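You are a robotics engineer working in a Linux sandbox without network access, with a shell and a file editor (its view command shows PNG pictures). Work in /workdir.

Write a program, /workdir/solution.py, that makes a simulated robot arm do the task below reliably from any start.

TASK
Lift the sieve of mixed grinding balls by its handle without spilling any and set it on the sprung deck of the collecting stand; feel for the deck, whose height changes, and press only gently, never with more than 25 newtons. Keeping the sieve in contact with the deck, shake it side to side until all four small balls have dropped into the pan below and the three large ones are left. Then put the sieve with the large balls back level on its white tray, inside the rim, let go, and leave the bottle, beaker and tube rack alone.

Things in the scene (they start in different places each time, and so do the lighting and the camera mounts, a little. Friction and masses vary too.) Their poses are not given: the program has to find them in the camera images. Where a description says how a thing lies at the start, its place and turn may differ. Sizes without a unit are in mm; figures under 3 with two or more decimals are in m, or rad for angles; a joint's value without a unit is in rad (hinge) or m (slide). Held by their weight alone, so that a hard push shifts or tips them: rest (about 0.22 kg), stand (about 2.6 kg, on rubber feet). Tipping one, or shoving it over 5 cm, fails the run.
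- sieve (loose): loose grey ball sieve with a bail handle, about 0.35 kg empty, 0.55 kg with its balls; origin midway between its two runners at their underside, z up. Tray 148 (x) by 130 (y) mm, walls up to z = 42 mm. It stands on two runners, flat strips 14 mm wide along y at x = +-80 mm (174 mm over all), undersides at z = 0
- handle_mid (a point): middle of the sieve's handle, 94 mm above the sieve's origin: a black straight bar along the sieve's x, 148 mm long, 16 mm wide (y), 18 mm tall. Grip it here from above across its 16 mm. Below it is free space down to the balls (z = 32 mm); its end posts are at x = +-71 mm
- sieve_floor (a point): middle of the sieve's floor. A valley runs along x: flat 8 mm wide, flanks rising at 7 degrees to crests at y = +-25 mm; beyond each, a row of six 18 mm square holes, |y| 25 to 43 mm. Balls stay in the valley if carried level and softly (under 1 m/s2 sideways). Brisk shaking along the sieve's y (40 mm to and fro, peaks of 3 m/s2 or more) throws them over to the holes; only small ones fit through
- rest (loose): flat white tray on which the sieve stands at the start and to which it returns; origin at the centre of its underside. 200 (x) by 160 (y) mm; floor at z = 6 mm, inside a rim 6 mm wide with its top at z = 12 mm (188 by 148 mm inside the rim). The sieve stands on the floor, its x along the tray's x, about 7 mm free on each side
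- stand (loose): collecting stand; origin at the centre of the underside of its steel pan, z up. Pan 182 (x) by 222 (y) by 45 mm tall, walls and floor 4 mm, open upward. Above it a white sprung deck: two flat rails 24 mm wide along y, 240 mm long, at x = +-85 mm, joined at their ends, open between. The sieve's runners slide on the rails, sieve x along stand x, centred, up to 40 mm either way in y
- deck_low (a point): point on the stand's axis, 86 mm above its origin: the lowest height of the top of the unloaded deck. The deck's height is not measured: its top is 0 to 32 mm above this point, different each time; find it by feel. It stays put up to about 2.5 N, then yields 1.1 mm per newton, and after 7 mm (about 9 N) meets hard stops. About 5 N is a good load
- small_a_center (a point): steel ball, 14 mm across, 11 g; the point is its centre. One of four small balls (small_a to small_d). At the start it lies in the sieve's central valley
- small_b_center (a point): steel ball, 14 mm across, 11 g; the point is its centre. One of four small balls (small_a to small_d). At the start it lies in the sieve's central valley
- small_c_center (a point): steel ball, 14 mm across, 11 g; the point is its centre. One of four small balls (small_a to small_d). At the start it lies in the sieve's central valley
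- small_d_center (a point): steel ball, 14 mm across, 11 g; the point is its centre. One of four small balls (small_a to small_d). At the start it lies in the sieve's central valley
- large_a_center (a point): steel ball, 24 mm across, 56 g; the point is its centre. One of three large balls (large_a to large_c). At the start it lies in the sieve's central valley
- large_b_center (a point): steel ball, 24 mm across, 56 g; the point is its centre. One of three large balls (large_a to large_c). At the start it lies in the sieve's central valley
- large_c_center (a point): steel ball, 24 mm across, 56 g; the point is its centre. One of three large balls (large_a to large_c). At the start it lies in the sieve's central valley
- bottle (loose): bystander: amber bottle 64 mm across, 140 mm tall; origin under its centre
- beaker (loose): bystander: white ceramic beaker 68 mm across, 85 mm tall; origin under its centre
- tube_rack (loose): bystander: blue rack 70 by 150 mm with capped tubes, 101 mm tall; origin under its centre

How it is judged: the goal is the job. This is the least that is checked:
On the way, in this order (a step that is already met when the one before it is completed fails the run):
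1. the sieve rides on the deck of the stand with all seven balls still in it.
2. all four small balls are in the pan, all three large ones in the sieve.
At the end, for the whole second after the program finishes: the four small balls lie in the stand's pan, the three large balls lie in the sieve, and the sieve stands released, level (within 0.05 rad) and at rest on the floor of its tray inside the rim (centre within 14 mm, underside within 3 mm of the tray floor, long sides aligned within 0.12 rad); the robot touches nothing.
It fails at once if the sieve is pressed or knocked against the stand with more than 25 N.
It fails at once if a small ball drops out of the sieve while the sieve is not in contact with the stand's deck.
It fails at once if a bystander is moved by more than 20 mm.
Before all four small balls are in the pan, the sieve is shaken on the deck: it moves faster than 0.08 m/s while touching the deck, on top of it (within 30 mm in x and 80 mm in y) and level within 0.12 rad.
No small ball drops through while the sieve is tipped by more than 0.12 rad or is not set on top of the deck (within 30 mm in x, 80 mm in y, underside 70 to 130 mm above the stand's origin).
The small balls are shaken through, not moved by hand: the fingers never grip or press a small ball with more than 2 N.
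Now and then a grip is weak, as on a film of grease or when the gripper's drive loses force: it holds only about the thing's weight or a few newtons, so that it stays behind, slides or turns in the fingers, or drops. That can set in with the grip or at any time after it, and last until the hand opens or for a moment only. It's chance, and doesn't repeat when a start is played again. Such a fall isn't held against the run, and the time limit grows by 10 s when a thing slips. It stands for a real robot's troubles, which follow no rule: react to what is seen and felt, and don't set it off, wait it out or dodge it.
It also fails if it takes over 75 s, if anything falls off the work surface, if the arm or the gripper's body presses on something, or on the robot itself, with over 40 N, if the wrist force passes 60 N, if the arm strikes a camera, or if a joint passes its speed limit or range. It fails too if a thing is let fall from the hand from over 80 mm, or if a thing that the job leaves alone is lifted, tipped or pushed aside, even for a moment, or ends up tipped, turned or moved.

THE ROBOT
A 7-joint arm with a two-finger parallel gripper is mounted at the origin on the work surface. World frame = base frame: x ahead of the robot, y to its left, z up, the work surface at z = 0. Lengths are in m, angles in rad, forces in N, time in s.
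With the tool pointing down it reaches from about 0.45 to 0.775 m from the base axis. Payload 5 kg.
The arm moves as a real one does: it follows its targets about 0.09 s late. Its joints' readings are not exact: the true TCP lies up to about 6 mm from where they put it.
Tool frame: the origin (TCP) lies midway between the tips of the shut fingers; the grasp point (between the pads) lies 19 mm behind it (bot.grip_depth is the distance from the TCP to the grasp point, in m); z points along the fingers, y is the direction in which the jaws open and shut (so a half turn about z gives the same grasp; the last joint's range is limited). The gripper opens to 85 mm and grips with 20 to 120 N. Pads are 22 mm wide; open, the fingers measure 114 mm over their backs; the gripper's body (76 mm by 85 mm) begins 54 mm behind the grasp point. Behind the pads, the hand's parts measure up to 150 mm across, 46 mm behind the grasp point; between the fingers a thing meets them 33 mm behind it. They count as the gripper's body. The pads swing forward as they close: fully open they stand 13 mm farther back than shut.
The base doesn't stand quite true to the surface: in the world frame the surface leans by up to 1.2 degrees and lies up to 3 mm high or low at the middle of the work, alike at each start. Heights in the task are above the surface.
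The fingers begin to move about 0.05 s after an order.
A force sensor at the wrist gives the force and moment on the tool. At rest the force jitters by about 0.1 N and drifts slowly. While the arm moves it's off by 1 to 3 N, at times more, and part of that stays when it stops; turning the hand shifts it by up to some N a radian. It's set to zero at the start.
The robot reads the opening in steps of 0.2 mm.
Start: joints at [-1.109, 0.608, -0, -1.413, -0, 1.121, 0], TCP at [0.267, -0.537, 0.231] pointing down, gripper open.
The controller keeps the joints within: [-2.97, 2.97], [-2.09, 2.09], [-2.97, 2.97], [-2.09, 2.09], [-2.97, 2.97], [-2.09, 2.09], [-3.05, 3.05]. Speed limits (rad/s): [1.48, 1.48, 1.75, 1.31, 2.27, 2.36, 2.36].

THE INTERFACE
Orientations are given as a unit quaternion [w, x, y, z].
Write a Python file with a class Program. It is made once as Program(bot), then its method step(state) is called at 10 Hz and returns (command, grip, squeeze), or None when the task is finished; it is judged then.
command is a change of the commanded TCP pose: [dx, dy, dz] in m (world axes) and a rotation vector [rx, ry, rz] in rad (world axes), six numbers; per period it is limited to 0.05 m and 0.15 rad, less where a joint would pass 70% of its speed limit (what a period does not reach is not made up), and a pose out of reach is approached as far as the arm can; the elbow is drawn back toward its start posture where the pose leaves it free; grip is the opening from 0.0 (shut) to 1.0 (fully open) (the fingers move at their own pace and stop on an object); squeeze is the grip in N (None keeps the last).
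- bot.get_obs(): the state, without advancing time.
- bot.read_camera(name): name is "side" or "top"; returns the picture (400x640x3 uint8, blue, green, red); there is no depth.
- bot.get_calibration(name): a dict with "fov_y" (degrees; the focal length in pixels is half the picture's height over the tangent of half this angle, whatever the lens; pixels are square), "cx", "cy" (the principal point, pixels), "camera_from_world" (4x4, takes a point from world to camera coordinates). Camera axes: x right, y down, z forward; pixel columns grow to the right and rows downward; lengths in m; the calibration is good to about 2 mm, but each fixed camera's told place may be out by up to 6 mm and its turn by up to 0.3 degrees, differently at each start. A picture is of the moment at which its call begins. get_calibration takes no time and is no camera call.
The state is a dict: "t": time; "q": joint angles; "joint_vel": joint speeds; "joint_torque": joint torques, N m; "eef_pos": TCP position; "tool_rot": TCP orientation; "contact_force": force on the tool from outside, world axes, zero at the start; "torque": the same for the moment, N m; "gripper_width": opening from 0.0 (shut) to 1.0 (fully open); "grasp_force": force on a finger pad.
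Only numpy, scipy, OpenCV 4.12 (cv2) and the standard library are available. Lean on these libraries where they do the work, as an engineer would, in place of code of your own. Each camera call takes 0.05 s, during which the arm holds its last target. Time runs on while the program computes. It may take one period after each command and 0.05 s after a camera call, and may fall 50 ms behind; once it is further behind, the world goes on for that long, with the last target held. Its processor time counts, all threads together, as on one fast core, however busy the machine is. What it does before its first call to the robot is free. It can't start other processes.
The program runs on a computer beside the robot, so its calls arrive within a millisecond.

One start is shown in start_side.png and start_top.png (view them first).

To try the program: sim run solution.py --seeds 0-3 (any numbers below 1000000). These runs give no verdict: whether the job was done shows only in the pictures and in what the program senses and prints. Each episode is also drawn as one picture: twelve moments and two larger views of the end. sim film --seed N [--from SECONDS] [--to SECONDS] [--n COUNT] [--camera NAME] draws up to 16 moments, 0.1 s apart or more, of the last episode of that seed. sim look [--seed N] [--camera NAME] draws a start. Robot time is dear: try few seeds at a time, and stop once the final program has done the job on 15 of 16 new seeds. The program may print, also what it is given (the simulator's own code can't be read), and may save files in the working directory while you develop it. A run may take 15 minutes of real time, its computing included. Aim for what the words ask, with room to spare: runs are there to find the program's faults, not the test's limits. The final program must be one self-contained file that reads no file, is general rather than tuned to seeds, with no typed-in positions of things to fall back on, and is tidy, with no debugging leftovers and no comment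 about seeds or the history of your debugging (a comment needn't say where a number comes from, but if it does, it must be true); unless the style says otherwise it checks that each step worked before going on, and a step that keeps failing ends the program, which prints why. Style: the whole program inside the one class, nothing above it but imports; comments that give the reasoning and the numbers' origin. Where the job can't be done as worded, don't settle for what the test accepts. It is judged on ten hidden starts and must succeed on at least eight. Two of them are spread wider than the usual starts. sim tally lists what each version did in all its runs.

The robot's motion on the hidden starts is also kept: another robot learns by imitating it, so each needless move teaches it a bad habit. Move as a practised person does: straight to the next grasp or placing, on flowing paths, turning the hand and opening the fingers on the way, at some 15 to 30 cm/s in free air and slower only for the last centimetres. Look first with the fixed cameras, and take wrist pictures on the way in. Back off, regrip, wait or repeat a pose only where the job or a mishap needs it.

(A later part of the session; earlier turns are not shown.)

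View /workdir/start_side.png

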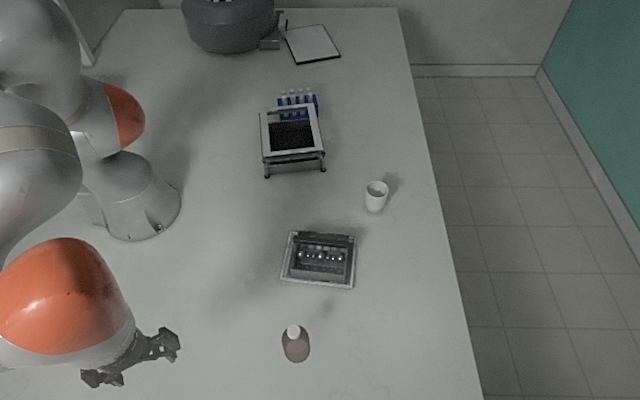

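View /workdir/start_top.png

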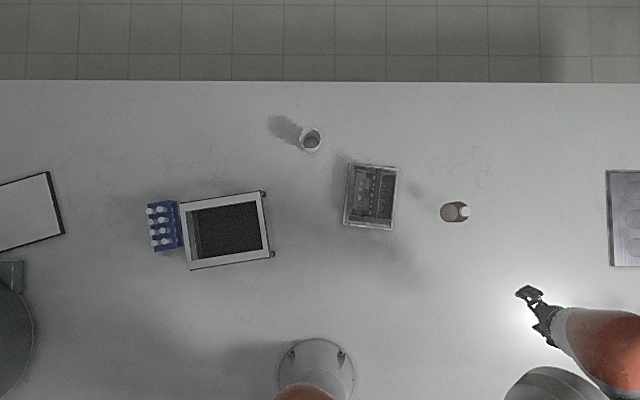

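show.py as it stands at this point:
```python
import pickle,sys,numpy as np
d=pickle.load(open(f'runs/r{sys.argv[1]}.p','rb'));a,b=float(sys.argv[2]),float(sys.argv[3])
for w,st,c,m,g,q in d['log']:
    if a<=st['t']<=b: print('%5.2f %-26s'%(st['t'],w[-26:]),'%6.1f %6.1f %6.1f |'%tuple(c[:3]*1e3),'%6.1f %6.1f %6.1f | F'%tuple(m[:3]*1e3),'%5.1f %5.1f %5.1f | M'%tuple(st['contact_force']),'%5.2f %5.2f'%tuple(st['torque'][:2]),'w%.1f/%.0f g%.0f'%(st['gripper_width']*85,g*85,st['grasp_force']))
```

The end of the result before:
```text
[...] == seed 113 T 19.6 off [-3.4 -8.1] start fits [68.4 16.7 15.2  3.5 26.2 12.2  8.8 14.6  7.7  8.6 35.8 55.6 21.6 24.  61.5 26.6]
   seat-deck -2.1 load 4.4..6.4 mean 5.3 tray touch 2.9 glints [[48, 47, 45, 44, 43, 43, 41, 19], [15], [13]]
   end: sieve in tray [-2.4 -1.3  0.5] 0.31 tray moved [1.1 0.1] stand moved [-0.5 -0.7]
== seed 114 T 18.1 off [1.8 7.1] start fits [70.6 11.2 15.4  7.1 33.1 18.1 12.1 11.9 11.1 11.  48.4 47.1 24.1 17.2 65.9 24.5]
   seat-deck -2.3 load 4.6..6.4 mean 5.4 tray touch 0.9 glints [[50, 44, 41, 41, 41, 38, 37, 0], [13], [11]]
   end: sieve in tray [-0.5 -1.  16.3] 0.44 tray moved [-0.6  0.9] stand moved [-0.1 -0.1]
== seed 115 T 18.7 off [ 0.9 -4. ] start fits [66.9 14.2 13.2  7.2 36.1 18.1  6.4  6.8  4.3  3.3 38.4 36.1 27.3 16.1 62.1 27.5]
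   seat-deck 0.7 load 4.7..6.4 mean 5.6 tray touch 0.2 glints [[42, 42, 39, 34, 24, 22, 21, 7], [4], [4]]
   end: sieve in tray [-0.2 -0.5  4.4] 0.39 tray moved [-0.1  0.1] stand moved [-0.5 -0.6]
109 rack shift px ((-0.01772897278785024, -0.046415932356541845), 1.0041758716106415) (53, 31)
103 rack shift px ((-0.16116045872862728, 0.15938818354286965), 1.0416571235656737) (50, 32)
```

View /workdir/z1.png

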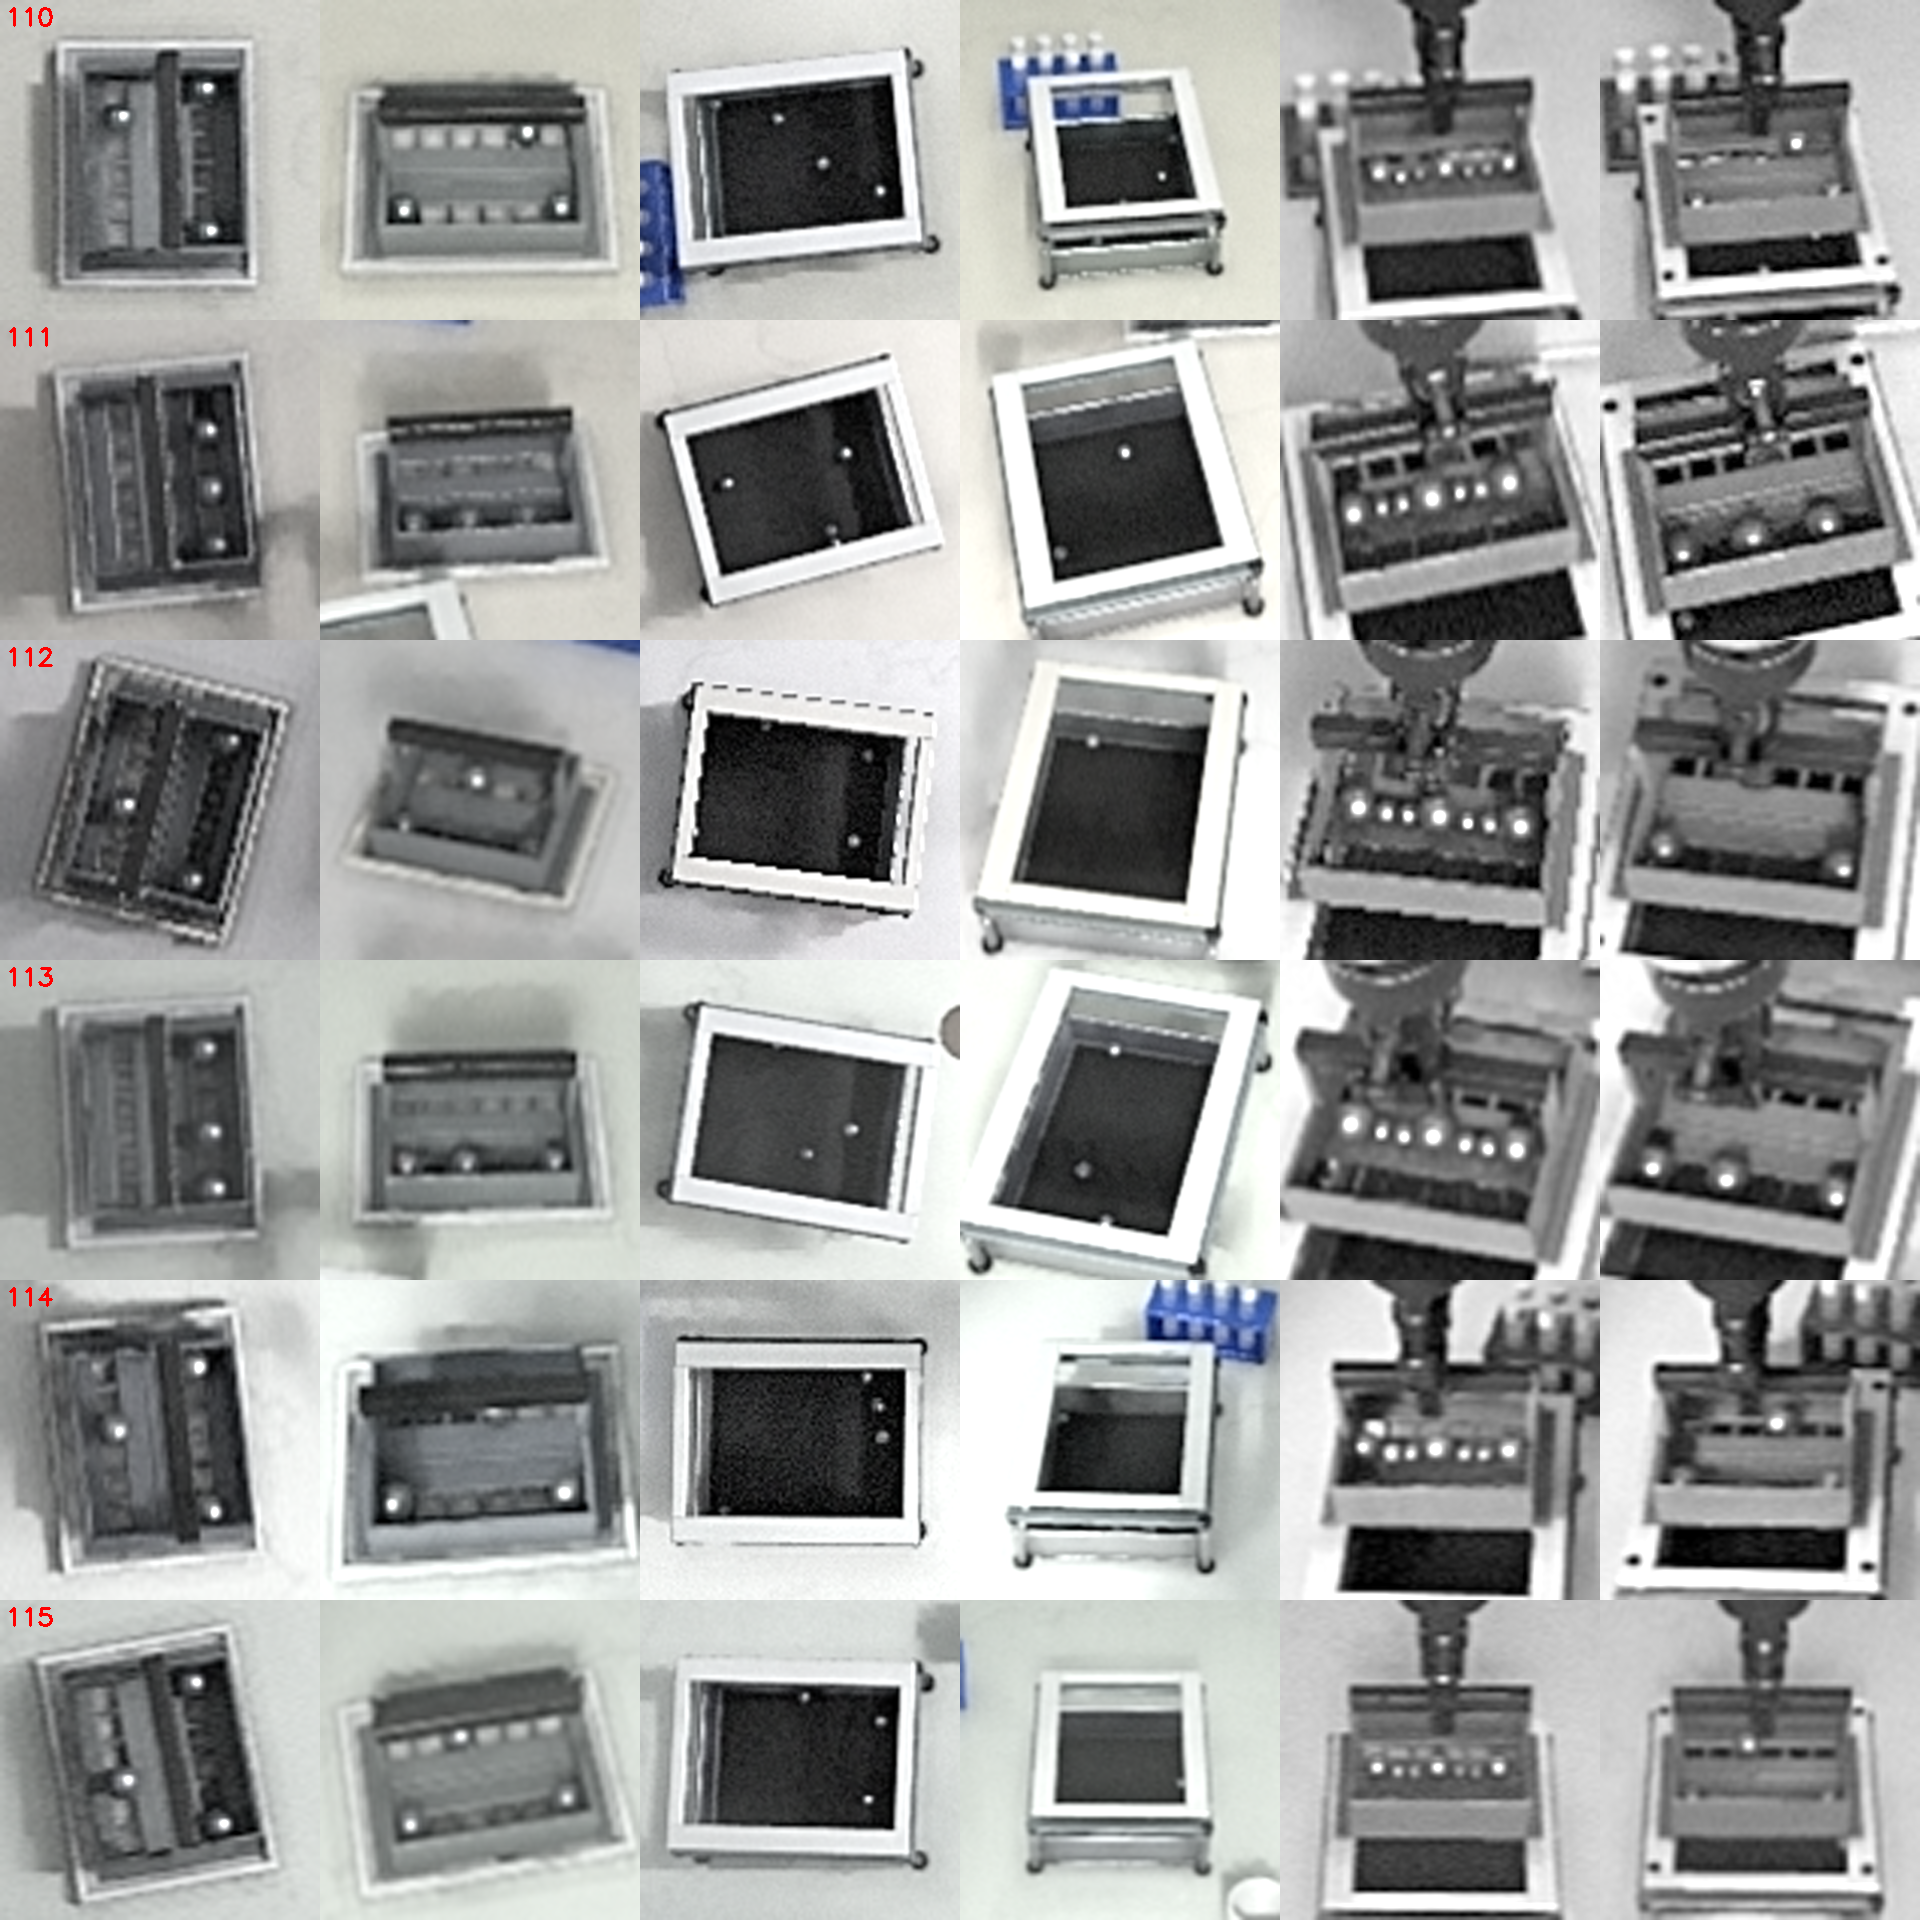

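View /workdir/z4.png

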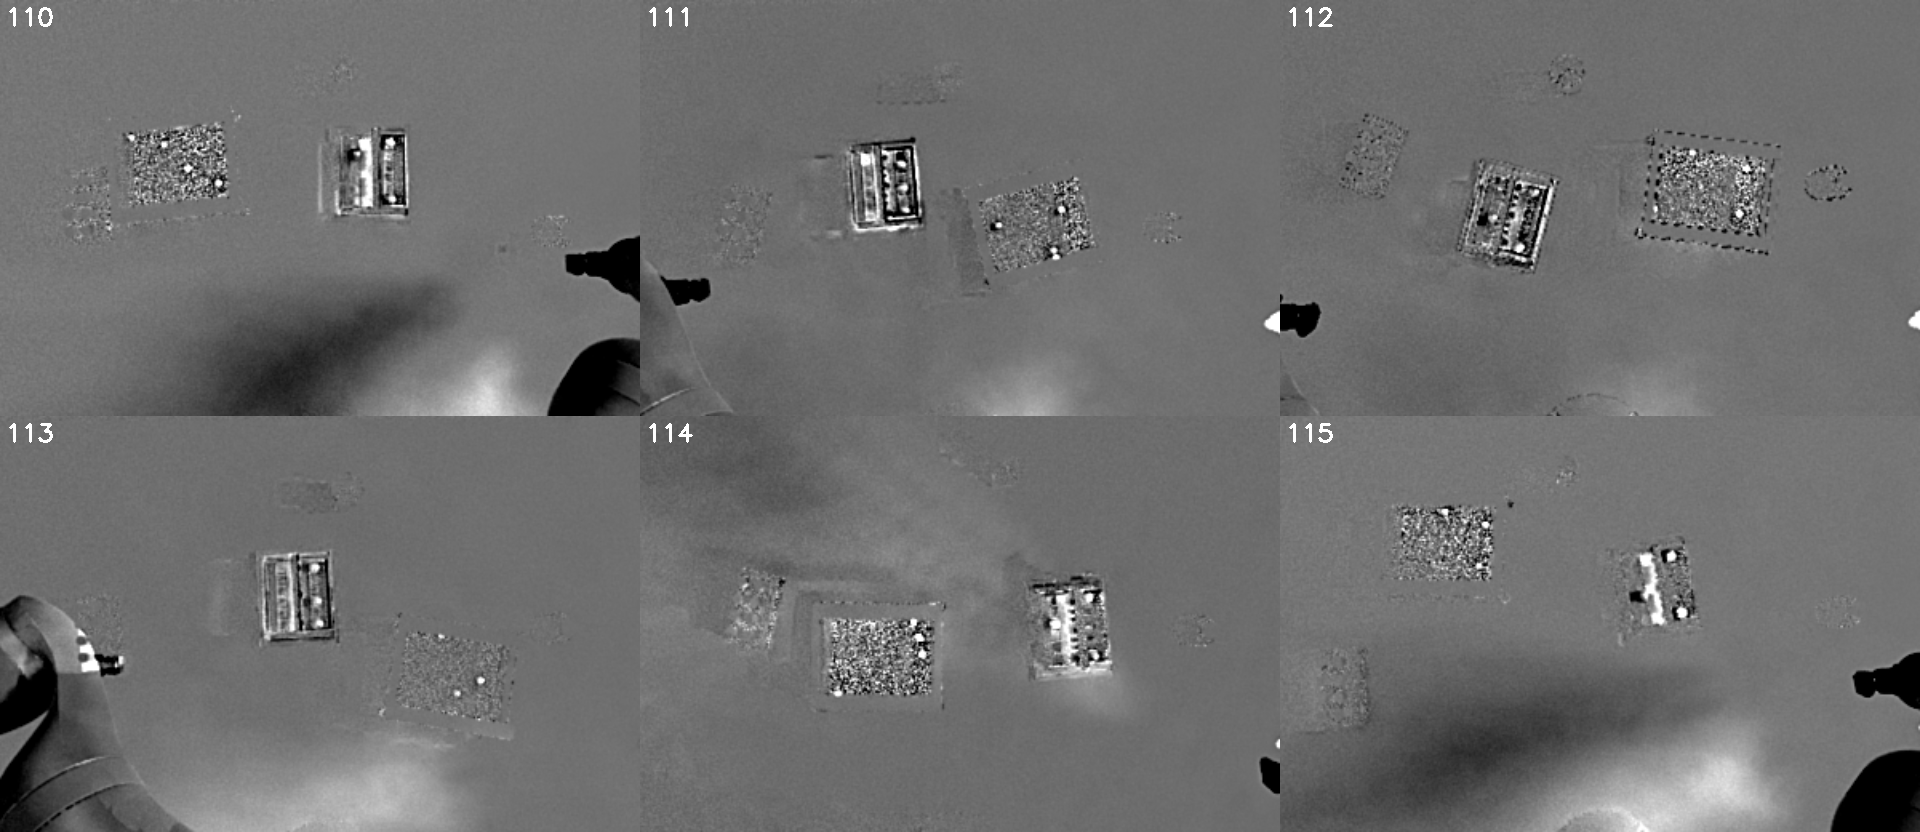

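```bash
cd /workdir && python3 - <<'E'
import pickle,numpy as np
np.set_printoptions(precision=1,suppress=True,linewidth=200)
for s in range(100,116):
    d=pickle.load(open(f'runs/r{s}.p','rb'));L=d['log']
    F=np.array([np.linalg.norm(l[1]['contact_force']) for l in L]);i=F.argmax()
    H=[l for l in L if l[0].startswith(('set_on','sift')) and l[4]==0]
    g=np.array([l[1]['grasp_force'] for l in H]);w=np.array([l[1]['gripper_width']*85 for l in H])
    dk=[l for l in L if l[0].startswith(('set_on_deck/feel','sift')) or l[0]=='set_on_deck']
    print(s,'peak %.1f at %s t%.1f'%(F[i],L[i][0],L[i][1]['t']),'| deck max %.1f'%max(np.linalg.norm(l[1]['contact_force']-dk[0][1]['contact_force']) for l in dk),'grip min %.1f at %s t%.1f'%(g.min(),H[g.argmin()][0],H[g.argmin()][1]['t']),'w',w.min().round(1),w.max().round(1))
E
python3 show.py 113 15.5 19.6; python3 show.py 112 8.5 13;python3 summ.py -v 113 112
```

```text
100 peak 8.7 at set_on_deck/carry t6.4 | deck max 7.9 grip min 38.9 at set_on_deck/carry t6.0 w 15.3 15.5
101 peak 8.8 at set_on_deck/carry t5.1 | deck max 7.0 grip min 38.9 at set_on_deck/carry t4.6 w 15.3 15.5
102 peak 10.0 at set_on_tray/pause t19.0 | deck max 6.6 grip min 38.9 at set_on_deck/carry t5.2 w 15.3 15.5
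103 peak 7.9 at set_on_deck/carry t5.3 | deck max 7.4 grip min 39.0 at set_on_deck/carry t5.3 w 15.3 15.5
104 peak 9.0 at set_on_deck/carry t6.1 | deck max 7.4 grip min 39.0 at set_on_deck/carry t5.7 w 15.3 15.5
105 peak 11.5 at set_on_tray/pause t18.0 | deck max 7.0 grip min 38.9 at set_on_deck/carry t5.7 w 15.3 15.5
106 peak 8.4 at set_on_deck/carry t4.6 | deck max 6.7 grip min 39.0 at set_on_deck/carry t4.2 w 15.5 15.5
107 peak 15.4 at set_on_tray/pause t19.1 | deck max 7.0 grip min 39.0 at set_on_deck/carry t5.6 w 15.3 15.5
108 peak 9.6 at set_on_tray/pause t18.1 | deck max 7.9 grip min 39.0 at set_on_deck/carry t5.6 w 15.3 15.5
109 peak 7.4 at set_on_deck/carry t5.1 | deck max 7.3 grip min 38.8 at set_on_deck/carry t4.6 w 15.3 15.5
110 peak 10.5 at set_on_tray/pause t17.3 | deck max 7.0 grip min 39.0 at set_on_deck/carry t4.6 w 15.3 15.5
111 peak 9.1 at set_on_tray/pause t17.7 | deck max 6.9 grip min 39.0 at set_on_deck/carry t5.3 w 15.3 15.5
112 peak 14.6 at set_on_tray/pause t19.1 | deck max 6.9 grip min 38.9 at set_on_deck/carry t5.8 w 15.3 15.5
113 peak 8.2 at pick/pause t5.0 | deck max 6.9 grip min 38.9 at set_on_deck/carry t5.7 w 15.3 15.5
114 peak 8.3 at set_on_deck/carry t4.4 | deck max 7.3 grip min 39.0 at set_on_deck/carry t4.0 w 15.3 15.5
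115 peak 13.7 at set_on_tray/pause t17.6 | deck max 7.9 grip min 38.9 at set_on_deck/carry t4.5 w 15.5 15.5
15.53 set_on_tray/carry           570.0   59.6  109.3 |  562.8   45.7  129.3 | F   0.5  -0.1  -4.2 | M  0.10 -0.06 w15.3/0 g43
15.63 set_on_tray/carry           571.6   62.8   94.3 |  567.4   54.7  118.9 | F  -0.1   0.4  -3.7 | M  0.09 -0.03 w15.3/0 g43
15.73 set_on_tray/carry           572.3   64.0   78.7 |  570.2   60.2  105.5 | F  -1.1   0.3  -4.7 | M  0.09 -0.03 w15.3/0 g43
15.83 set_on_tray/carry           572.4   64.2   63.7 |  571.6   62.9   90.4 | F  -0.5   0.5  -4.5 | M  0.07 -0.03 w15.3/0 g43
15.93 set_on_tray/carry           572.4   64.2   50.7 |  572.1   64.0   75.1 | F  -0.7   0.8  -3.7 | M  0.06 -0.00 w15.3/0 g43
16.03 set_on_tray/carry           572.4   64.2   40.9 |  572.3   64.3   60.7 | F  -0.6  -0.3  -3.5 | M  0.02 -0.01 w15.3/0 g43
16.13 set_on_tray/carry           572.4   64.2   35.1 |  572.2   64.2   48.6 | F  -0.5  -0.1  -4.8 | M  0.06  0.01 w15.3/0 g43
16.23 set_on_tray/carry           572.4   64.2   32.6 |  572.1   64.2   39.7 | F  -1.0   0.0  -5.1 | M  0.02  0.00 w15.3/0 g43
16.33 set_on_tray/carry           572.4   64.2   32.0 |  572.1   64.2   34.6 | F  -0.3   0.2  -5.1 | M  0.06 -0.01 w15.3/0 g43
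16.43 set_on_tray/feel_down       572.4   64.2   27.5 |  572.1   64.2   32.4 | F  -0.7   0.1  -4.8 | M  0.05 -0.00 w15.3/0 g43
16.58 set_on_tray/feel_down       572.4   64.2   24.0 |  572.3   64.2   30.4 | F  -0.4   0.3  -3.5 | M  0.04 -0.01 w15.3/0 g43
16.68 set_on_tray/feel_down       572.4   64.2   21.2 |  572.2   64.2   26.6 | F  -0.5   0.0  -4.2 | M  0.04 -0.00 w15.3/0 g43
16.78 set_on_tray/feel_down       572.4   64.2   19.1 |  572.2   64.2   23.2 | F  -0.7   0.2  -4.9 | M  0.03  0.00 w15.3/0 g43
16.88 set_on_tray/feel_down       572.4   64.2   17.4 |  572.2   64.2   20.6 | F  -0.8  -0.2  -4.7 | M  0.03  0.01 w15.3/0 g43
16.98 set_on_tray/feel_down       572.4   64.2   16.1 |  572.2   64.2   18.6 | F  -0.6   0.3  -4.5 | M  0.05  0.00 w15.3/0 g43
17.08 set_on_tray/feel_down       572.4   64.2   15.1 |  572.2   64.2   17.0 | F  -0.7  -0.1  -4.5 | M  0.03 -0.01 w15.3/0 g43
17.18 set_on_tray/feel_down       572.4   64.2   14.3 |  572.2   64.2   15.7 | F  -1.1   0.0  -4.6 | M  0.03 -0.02 w15.3/0 g43
17.28 set_on_tray/feel_down       572.4   64.2   13.7 |  572.2   64.2   14.7 | F  -0.8   0.3  -4.7 | M  0.04  0.00 w15.3/0 g43
17.38 set_on_tray/feel_down       572.4   64.2   13.2 |  572.2   64.2   14.0 | F  -0.8  -0.2  -4.7 | M  0.04  0.00 w15.3/0 g43
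17.48 set_on_tray/feel_down       572.4   64.2   12.7 |  572.2   64.2   13.4 | F  -0.9   0.1  -4.7 | M  0.04 -0.02 w15.3/0 g43
17.58 set_on_tray/feel_down       572.4   64.2   12.2 |  572.2   64.2   12.9 | F  -0.7  -0.1  -4.6 | M  0.04 -0.01 w15.3/0 g43
17.68 set_on_tray/feel_down       572.4   64.2   11.7 |  572.2   64.2   12.4 | F  -1.0   0.2  -4.4 | M  0.04 -0.01 w15.3/0 g43
17.78 set_on_tray/feel_down       572.4   64.2   11.2 |  572.2   64.2   11.9 | F  -0.8  -0.2  -4.5 | M  0.04 -0.01 w15.3/0 g43
17.88 set_on_tray/feel_down       572.4   64.2   10.7 |  572.2   64.2   11.4 | F  -0.9  -0.1  -4.6 | M  0.04  0.01 w15.3/0 g43
17.98 set_on_tray/feel_down       572.4   64.2   10.2 |  572.2   64.2   10.9 | F  -0.9  -0.3  -4.3 | M  0.02  0.01 w15.3/0 g43
18.08 set_on_tray/feel_down       572.4   64.2    9.7 |  572.2   64.2   10.4 | F  -0.9   0.1  -4.3 | M  0.03 -0.00 w15.3/0 g43
18.18 set_on_tray/feel_down       572.4   64.2    9.2 |  572.2   64.2    9.9 | F  -1.0   0.2  -4.3 | M  0.02 -0.01 w15.3/0 g43
18.28 set_on_tray/feel_down       572.4   64.2    8.7 |  572.2   64.2    9.4 | F  -0.8   0.2  -4.6 | M  0.04 -0.01 w15.3/0 g43
18.38 set_on_tray/feel_down       572.4   64.2    8.2 |  572.2   64.2    8.9 | F  -1.0   0.2  -4.5 | M  0.06 -0.01 w15.3/0 g43
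18.48 set_on_tray/pause           572.3   64.3    8.4 |  572.3   64.3    8.4 | F  -2.9   0.4   5.0 | M -0.08  0.45 w15.3/52 g44
18.58 set_on_tray/pause           572.3   64.3    8.4 |  572.3   64.3    8.3 | F  -0.8   0.2  -0.1 | M -0.01  0.01 w21.2/52 g0
18.68 set_on_tray/travel          572.3   64.3    9.4 |  572.3   64.3    8.4 | F  -0.6   0.2   0.3 | M  0.00  0.01 w35.9/52 g0
18.78 set_on_tray/travel          572.3   64.3   13.4 |  572.2   64.3    8.8 | F  -1.0   0.1  -0.3 | M -0.03 -0.00 w50.6/52 g0
18.88 set_on_tray/travel          572.3   64.3   21.4 |  572.2   64.3   10.6 | F  -0.3   0.4  -0.2 | M  0.01 -0.00 w52.0/52 g0
18.98 set_on_tray/travel          572.3   64.3   32.4 |  572.1   64.3   15.6 | F  -0.6  -0.2  -1.0 | M  0.01  0.00 w52.0/52 g0
19.08 set_on_tray/travel          572.3   64.3   44.4 |  572.2   64.3   24.2 | F  -0.9  -0.1  -0.6 | M -0.02 -0.01 w52.0/52 g0
19.18 set_on_tray/travel          572.3   64.3   55.4 |  572.2   64.3   35.3 | F  -0.2   1.0  -0.3 | M -0.03 -0.00 w52.0/52 g0
19.28 set_on_tray/travel          572.3   64.3   63.4 |  572.3   64.3   46.9 | F  -0.9  -0.2   0.2 | M  0.00  0.00 w52.0/52 g0
19.38 set_on_tray/travel          572.3   64.3   67.4 |  572.4   64.3   57.1 | F  -0.7   0.3   0.3 | M -0.02 -0.02 w52.0/52 g0
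19.48 set_on_tray/travel          572.3   64.3   68.4 |  572.4   64.3   64.1 | F  -0.4   0.5   0.4 | M  0.01 -0.01 w52.0/52 g0
 8.53 set_on_deck/carry           523.5 -205.9  144.1 |  521.5 -190.2  148.0 | F  -0.1  -1.2  -5.3 | M -0.10  0.00 w15.5/0 g39
 8.62 set_on_deck/carry           523.9 -209.6  142.6 |  522.7 -200.3  146.1 | F   0.1  -1.3  -5.3 | M -0.08  0.00 w15.5/0 g39
 8.72 set_on_deck/carry           524.1 -211.0  142.6 |  523.3 -206.5  143.7 | F  -0.2  -0.7  -5.7 | M -0.07 -0.00 w15.5/0 g39
 8.82 set_on_deck/carry           524.1 -211.2  142.6 |  523.7 -209.6  142.5 | F  -0.1  -0.3  -5.6 | M -0.04  0.02 w15.5/0 g39
 8.93 set_on_deck/feel_down       524.1 -211.2  138.2 |  523.9 -210.9  142.4 | F   0.2  -0.1  -5.5 | M -0.03  0.01 w15.5/0 g39
 9.07 set_on_deck/feel_down       524.1 -211.2  134.8 |  524.0 -211.2  141.1 | F  -0.2  -0.6  -5.0 | M -0.03 -0.00 w15.5/0 g39
 9.18 set_on_deck/feel_down       524.1 -211.2  132.1 |  523.9 -211.2  137.3 | F   0.2  -0.2  -5.6 | M -0.00  0.02 w15.5/0 g39
 9.28 set_on_deck/feel_down       524.1 -211.2  130.0 |  523.9 -211.2  134.0 | F   0.0  -0.1  -5.9 | M  0.01  0.01 w15.5/0 g39
 9.38 set_on_deck/feel_down       524.1 -211.2  128.2 |  523.9 -211.2  131.5 | F  -0.6  -0.3  -5.4 | M -0.02  0.02 w15.5/0 g39
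 9.47 set_on_deck/feel_down       524.1 -211.2  126.4 |  523.9 -211.2  129.4 | F   0.1  -0.0  -5.5 | M -0.01 -0.00 w15.5/0 g39
 9.57 set_on_deck/feel_down       524.1 -211.2  124.6 |  523.9 -211.2  127.6 | F  -0.2   0.1  -5.6 | M  0.00  0.01 w15.5/0 g39
 9.68 set_on_deck/feel_down       524.1 -211.2  122.8 |  523.9 -211.2  125.8 | F  -0.0  -0.2  -5.0 | M -0.03 -0.00 w15.5/0 g39
 9.78 set_on_deck/feel_down       524.1 -211.2  121.0 |  523.9 -211.2  124.0 | F   0.3  -0.5  -5.6 | M  0.00  0.01 w15.5/0 g39
 9.88 set_on_deck/feel_down       524.1 -211.2  119.2 |  523.9 -211.2  122.2 | F   0.2  -0.2  -5.5 | M -0.01 -0.00 w15.5/0 g39
 9.97 set_on_deck/feel_down       524.1 -211.2  117.4 |  523.9 -211.2  120.4 | F   0.5  -0.3  -5.9 | M -0.00  0.00 w15.5/0 g39
10.07 set_on_deck/feel_down       524.1 -211.2  115.6 |  523.9 -211.2  118.6 | F   0.3   0.3  -5.6 | M -0.02 -0.00 w15.5/0 g39
10.18 set_on_deck/feel_down       524.1 -211.2  113.8 |  523.9 -211.2  116.8 | F   0.5   0.2  -5.5 | M -0.01 -0.00 w15.5/0 g39
10.28 set_on_deck/feel_down       524.1 -211.2  112.0 |  523.9 -211.2  115.0 | F  -0.1   0.0  -5.5 | M -0.01  0.01 w15.5/0 g39
10.38 set_on_deck/feel_down       524.1 -211.2  110.2 |  523.9 -211.2  113.2 | F  -0.1   0.1  -5.4 | M -0.01 -0.01 w15.5/0 g39
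10.47 set_on_deck                 524.1 -211.2  108.4 |  523.9 -211.2  111.4 | F  -0.0   1.6  -3.3 | M  0.14  0.06 w15.5/0 g39
10.57 set_on_deck                 524.1 -211.2  108.6 |  524.0 -211.2  109.7 | F  -0.4   1.4  -1.6 | M  0.06  0.19 w15.5/0 g40
10.68 sift/shake                  524.7 -206.7  108.6 |  524.0 -211.1  108.5 | F  -0.4   1.2  -1.1 | M  0.03  0.16 w15.5/0 g40
10.78 sift/shake                  525.8 -197.2  108.6 |  524.2 -209.9  108.5 | F  -0.9  -2.9  -0.5 | M -0.53  0.10 w15.5/0 g40
10.88 sift/shake                  526.3 -192.7  108.6 |  524.9 -204.3  108.5 | F   0.0  -2.4  -0.4 | M -0.53  0.09 w15.5/0 g40
10.97 sift/shake                  525.3 -201.5  108.6 |  525.9 -196.6  108.6 | F  -0.1  -1.0  -0.7 | M -0.38  0.06 w15.5/0 g40
11.07 sift/shake                  522.9 -221.0  108.6 |  526.0 -195.7  108.5 | F   0.4   5.0  -1.2 | M  0.39 -0.01 w15.5/0 g40
11.18 sift/shake                  521.1 -236.0  108.6 |  524.8 -206.5  108.5 | F   0.1   4.5  -1.6 | M  0.36 -0.03 w15.5/0 g40
11.28 sift/shake                  520.7 -239.4  108.6 |  522.7 -224.0  108.5 | F   0.1   1.3  -0.1 | M  0.13  0.01 w15.5/0 g40
11.38 sift/shake                  521.9 -229.6  108.6 |  521.1 -235.9  108.5 | F   0.3   0.2   0.1 | M  0.06  0.01 w15.5/0 g40
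11.47 sift/shake                  524.1 -211.2  108.6 |  521.1 -236.3  108.5 | F  -0.5  -4.0  -0.8 | M -0.70  0.13 w15.5/0 g40
11.57 sift/shake                  526.3 -192.9  108.6 |  522.5 -225.0  108.5 | F  -0.5  -3.2  -3.1 | M -0.58  0.04 w15.5/0 g39
11.68 sift/shake                  527.5 -183.1  108.6 |  524.7 -207.2  108.5 | F  -0.1  -2.8  -0.0 | M -0.79  0.15 w15.5/0 g40
11.78 sift/shake                  527.1 -186.5  108.6 |  526.6 -191.3  108.6 | F   0.3  -0.7  -0.4 | M -0.31  0.03 w15.5/0 g41
11.88 sift/shake                  525.3 -201.5  108.6 |  527.4 -184.9  108.6 | F   0.8   1.3  -0.5 | M -0.17 -0.02 w15.3/0 g43
11.97 sift/shake                  522.9 -221.0  108.6 |  526.7 -190.6  108.6 | F   1.4   3.3  -0.4 | M  0.39 -0.03 w15.3/0 g44
12.07 sift/shake                  521.1 -236.0  108.6 |  524.9 -206.1  108.6 | F   0.6   1.7   0.4 | M  0.28 -0.04 w15.3/0 g44
12.18 sift/shake                  520.7 -239.4  108.6 |  522.7 -224.0  108.6 | F   1.4   1.2  -0.6 | M  0.19  0.00 w15.3/0 g44
12.28 sift/shake                  521.9 -229.6  108.6 |  521.1 -235.9  108.5 | F   0.1  -1.3  -0.3 | M -0.00 -0.00 w15.3/0 g44
12.38 sift/shake                  524.1 -211.2  108.6 |  521.1 -236.3  108.5 | F  -0.8  -4.1  -0.5 | M -0.69  0.08 w15.3/0 g44
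12.47 sift/shake                  526.3 -192.9  108.6 |  522.5 -225.0  108.5 | F  -0.6  -2.7  -1.2 | M -0.63  0.09 w15.3/0 g44
12.57 sift/shake                  527.5 -183.1  108.6 |  524.7 -207.2  108.5 | F   0.1  -2.2  -1.1 | M -0.49  0.05 w15.3/0 g44
12.68 sift/shake                  527.1 -186.5  108.6 |  526.6 -191.3  108.6 | F  -0.4  -1.0  -0.9 | M -0.36  0.05 w15.3/0 g44
12.78 sift/shake                  525.3 -201.5  108.6 |  527.4 -184.9  108.6 | F   0.6   0.9  -0.4 | M -0.26 -0.02 w15.3/0 g44
12.88 sift/shake                  522.9 -221.0  108.6 |  526.7 -190.6  108.6 | F   1.1   3.5  -0.8 | M  0.37 -0.04 w15.3/0 g44
12.97 sift/shake                  521.1 -236.0  108.6 |  524.9 -206.1  108.6 | F   0.1   1.9   0.3 | M  0.26 -0.04 w15.3/0 g44
== seed 113 T 19.6 off [-3.4 -8.1] start fits [68.4 16.7 15.2  3.5 26.2 12.2  8.8 14.6  7.7  8.6 35.8 55.6 21.6 24.  61.5 26.6]
   seat-deck -2.1 load 4.4..6.4 mean 5.3 tray touch 2.9 glints [[48, 47, 45, 44, 43, 43, 41, 19], [15], [13]]
    t5 0.53 [-0.1  1.8  0.   0. ] | t6 0.51 [ 0.1  0.  -2.3 -0. ] | t6 0.51 [ 0.2  0.  11.7 -0.6] | t9 0.45 [  2.1  -0.4  -2.9 -36.9] | t9 0.45 [  2.3  -0.4  11.2 -33.2] | t13 0.44 [  2.   -0.3  -4.4 -20.7] | t13 0.44 [  2.   -0.3   9.7 -24.5] | t13 0.44 [  2.4  -0.4  -4.2 -24. ] | t13 0.43 [  2.1  -0.3   9.8 -20. ] | t14 0.38 [  2.   -0.3  -4.7 -12.4] | t14 0.38 [  2.1  -0.3   9.5 -16.2] | t16 0.45 [ 0.4  0.  -3.  -0.7] | t16 0.45 [ 0.5  0.  10.9  0.1]
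   end: sieve in tray [-2.4 -1.3  0.5] 0.31 tray moved [1.1 0.1] stand moved [-0.5 -0.7]
== seed 112 T 20.2 off [ -0.3 -12.1] start fits [68.3 18.6 18.2 10.  42.6 18.5  5.1  4.1  8.6  8.4 47.6 49.3 29.  21.7 62.1 30.3]
   seat-deck -8.1 load 2.5..6.0 mean 5.0 tray touch 0.4 glints [[53, 50, 49, 48, 47, 45, 42, 23], [9], [8]]
    t6 0.48 [0.4 1.7 0.  0. ] | t6 0.46 [-0.2  0.1 -0.5  7.9] | t6 0.46 [-0.1  0.  13.7  1.7] | t9 0.46 [ 0.1 -0.   1.6 -7.2] | t9 0.46 [  0.3  -0.   15.9 -10.2] | t14 0.42 [-0.2  0.   2.5 -3.4] | t14 0.42 [ 0.1 -0.  16.9 -4.9] | t14 0.42 [-0.   0.   2.4 -8.8] | t14 0.42 [ 0.  -0.  16.4 -2.9] | t14 0.44 [ 0.1 -0.   2.6 -9.2] | t14 0.44 [ 0.1 -0.  16.6 -3.5] | t17 0.46 [-0.1  0.   1.1 13.9] | t17 0.46 [-0.5  0.1 15.3 17.6]
   end: sieve in tray [-0.3 -2.7  9.9] 0.42 tray moved [0.8 0.9] stand moved [-0.6 -0.9]
```

```bash
cd /workdir && sim run solution.py --seeds 116; sim tally | tail -12; python3 -m pyflakes solution.py 2>&1 | head; awk 'length>102' solution.py; grep -niE 'seed|debug|open\(' solution.py; wc -l solution.py
```

```text
seed 116: ran (21.21 s, 0.16 s of it while the program computed)
  peaks (forces smoothed over 0.04 s; joint_speed as a share of its limit): {'wrist_N': 11.66, 'joint_speed': 0.36}
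seed 116 drawn, picture: /workdir/pics/film_67_116.png
1 run
version 6, dev.py: 2 runs, on seeds 1; peak wrist force 21 N, highest fall 130 mm, largest shift of a thing to be left alone 0 mm
version 7, dev.py: 1 runs, on seeds 1; peak wrist force 9 N, highest fall 69 mm, largest shift of a thing to be left alone 0 mm
version 8, dev.py: 6 runs, on seeds 3-8; peak wrist force 14 N, highest fall 91 mm, largest shift of a thing to be left alone 0 mm
version 9, dev.py: 6 runs, on seeds 8-13; peak wrist force 16 N, highest fall 102 mm, largest shift of a thing to be left alone 0 mm
version 10, dev.py: 1 runs, on seeds 14; peak wrist force 13 N, highest fall 69 mm, largest shift of a thing to be left alone 0 mm
version 11, dev.py: 1 runs, on seeds 15; peak wrist force 8 N, highest fall 80 mm, largest shift of a thing to be left alone 0 mm
version 12, dev.py: 1 runs, on seeds 16; peak wrist force 74 N, highest fall 118 mm, largest shift of a thing to be left alone 0 mm
version 13, dev.py: 1 runs, on seeds 17; peak wrist force 7 N, highest fall 84 mm, largest shift of a thing to be left alone 0 mm
version 14, dev.py: 1 runs, on seeds 18; peak wrist force 7 N, highest fall 73 mm, largest shift of a thing to be left alone 0 mm
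version 15, dev.py: 1 runs, on seeds 19; peak wrist force 7 N, highest fall 86 mm, largest shift of a thing to be left alone 0 mm
version 16, dev.py: 16 runs, on seeds 100-115; peak wrist force 17 N, highest fall 101 mm, largest shift of a thing to be left alone 0 mm
version 17, solution.py as it stands: 1 runs, on seeds 116; peak wrist force 12 N, highest fall 90 mm, largest shift of a thing to be left alone 0 mm
        tray, moved_score = self.fit(views, [self.rim_edges], self.tray, [0.03, 0.03, 0, 0, 0, 0.15], 4)
687 solution.py
```

View /workdir/pics/film_67_116.png

```bash
cd /workdir && sim tally | head -9; sim --help | head -40
```

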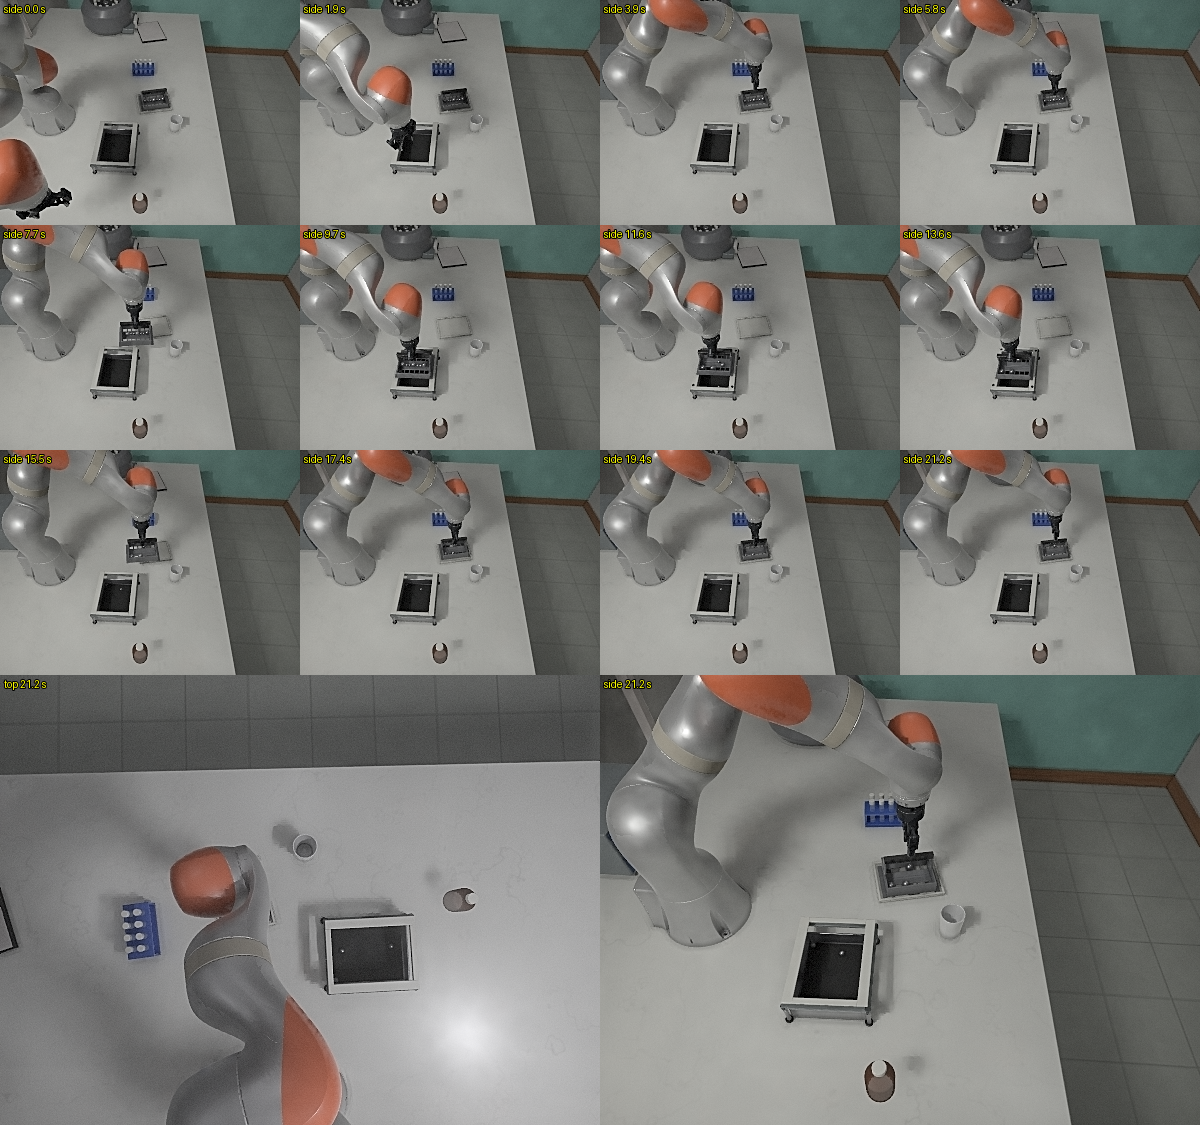

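```text
versions 1-5: 29 runs
version 6, dev.py: 2 runs, on seeds 1; peak wrist force 21 N, highest fall 130 mm, largest shift of a thing to be left alone 0 mm
version 7, dev.py: 1 runs, on seeds 1; peak wrist force 9 N, highest fall 69 mm, largest shift of a thing to be left alone 0 mm
version 8, dev.py: 6 runs, on seeds 3-8; peak wrist force 14 N, highest fall 91 mm, largest shift of a thing to be left alone 0 mm
version 9, dev.py: 6 runs, on seeds 8-13; peak wrist force 16 N, highest fall 102 mm, largest shift of a thing to be left alone 0 mm
version 10, dev.py: 1 runs, on seeds 14; peak wrist force 13 N, highest fall 69 mm, largest shift of a thing to be left alone 0 mm
version 11, dev.py: 1 runs, on seeds 15; peak wrist force 8 N, highest fall 80 mm, largest shift of a thing to be left alone 0 mm
version 12, dev.py: 1 runs, on seeds 16; peak wrist force 74 N, highest fall 118 mm, largest shift of a thing to be left alone 0 mm
version 13, dev.py: 1 runs, on seeds 17; peak wrist force 7 N, highest fall 84 mm, largest shift of a thing to be left alone 0 mm
usage: sim [-h] {run,look,film,tally} ...

positional arguments:
  {run,look,film,tally}

options:
  -h, --help            show this help message and exit
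```

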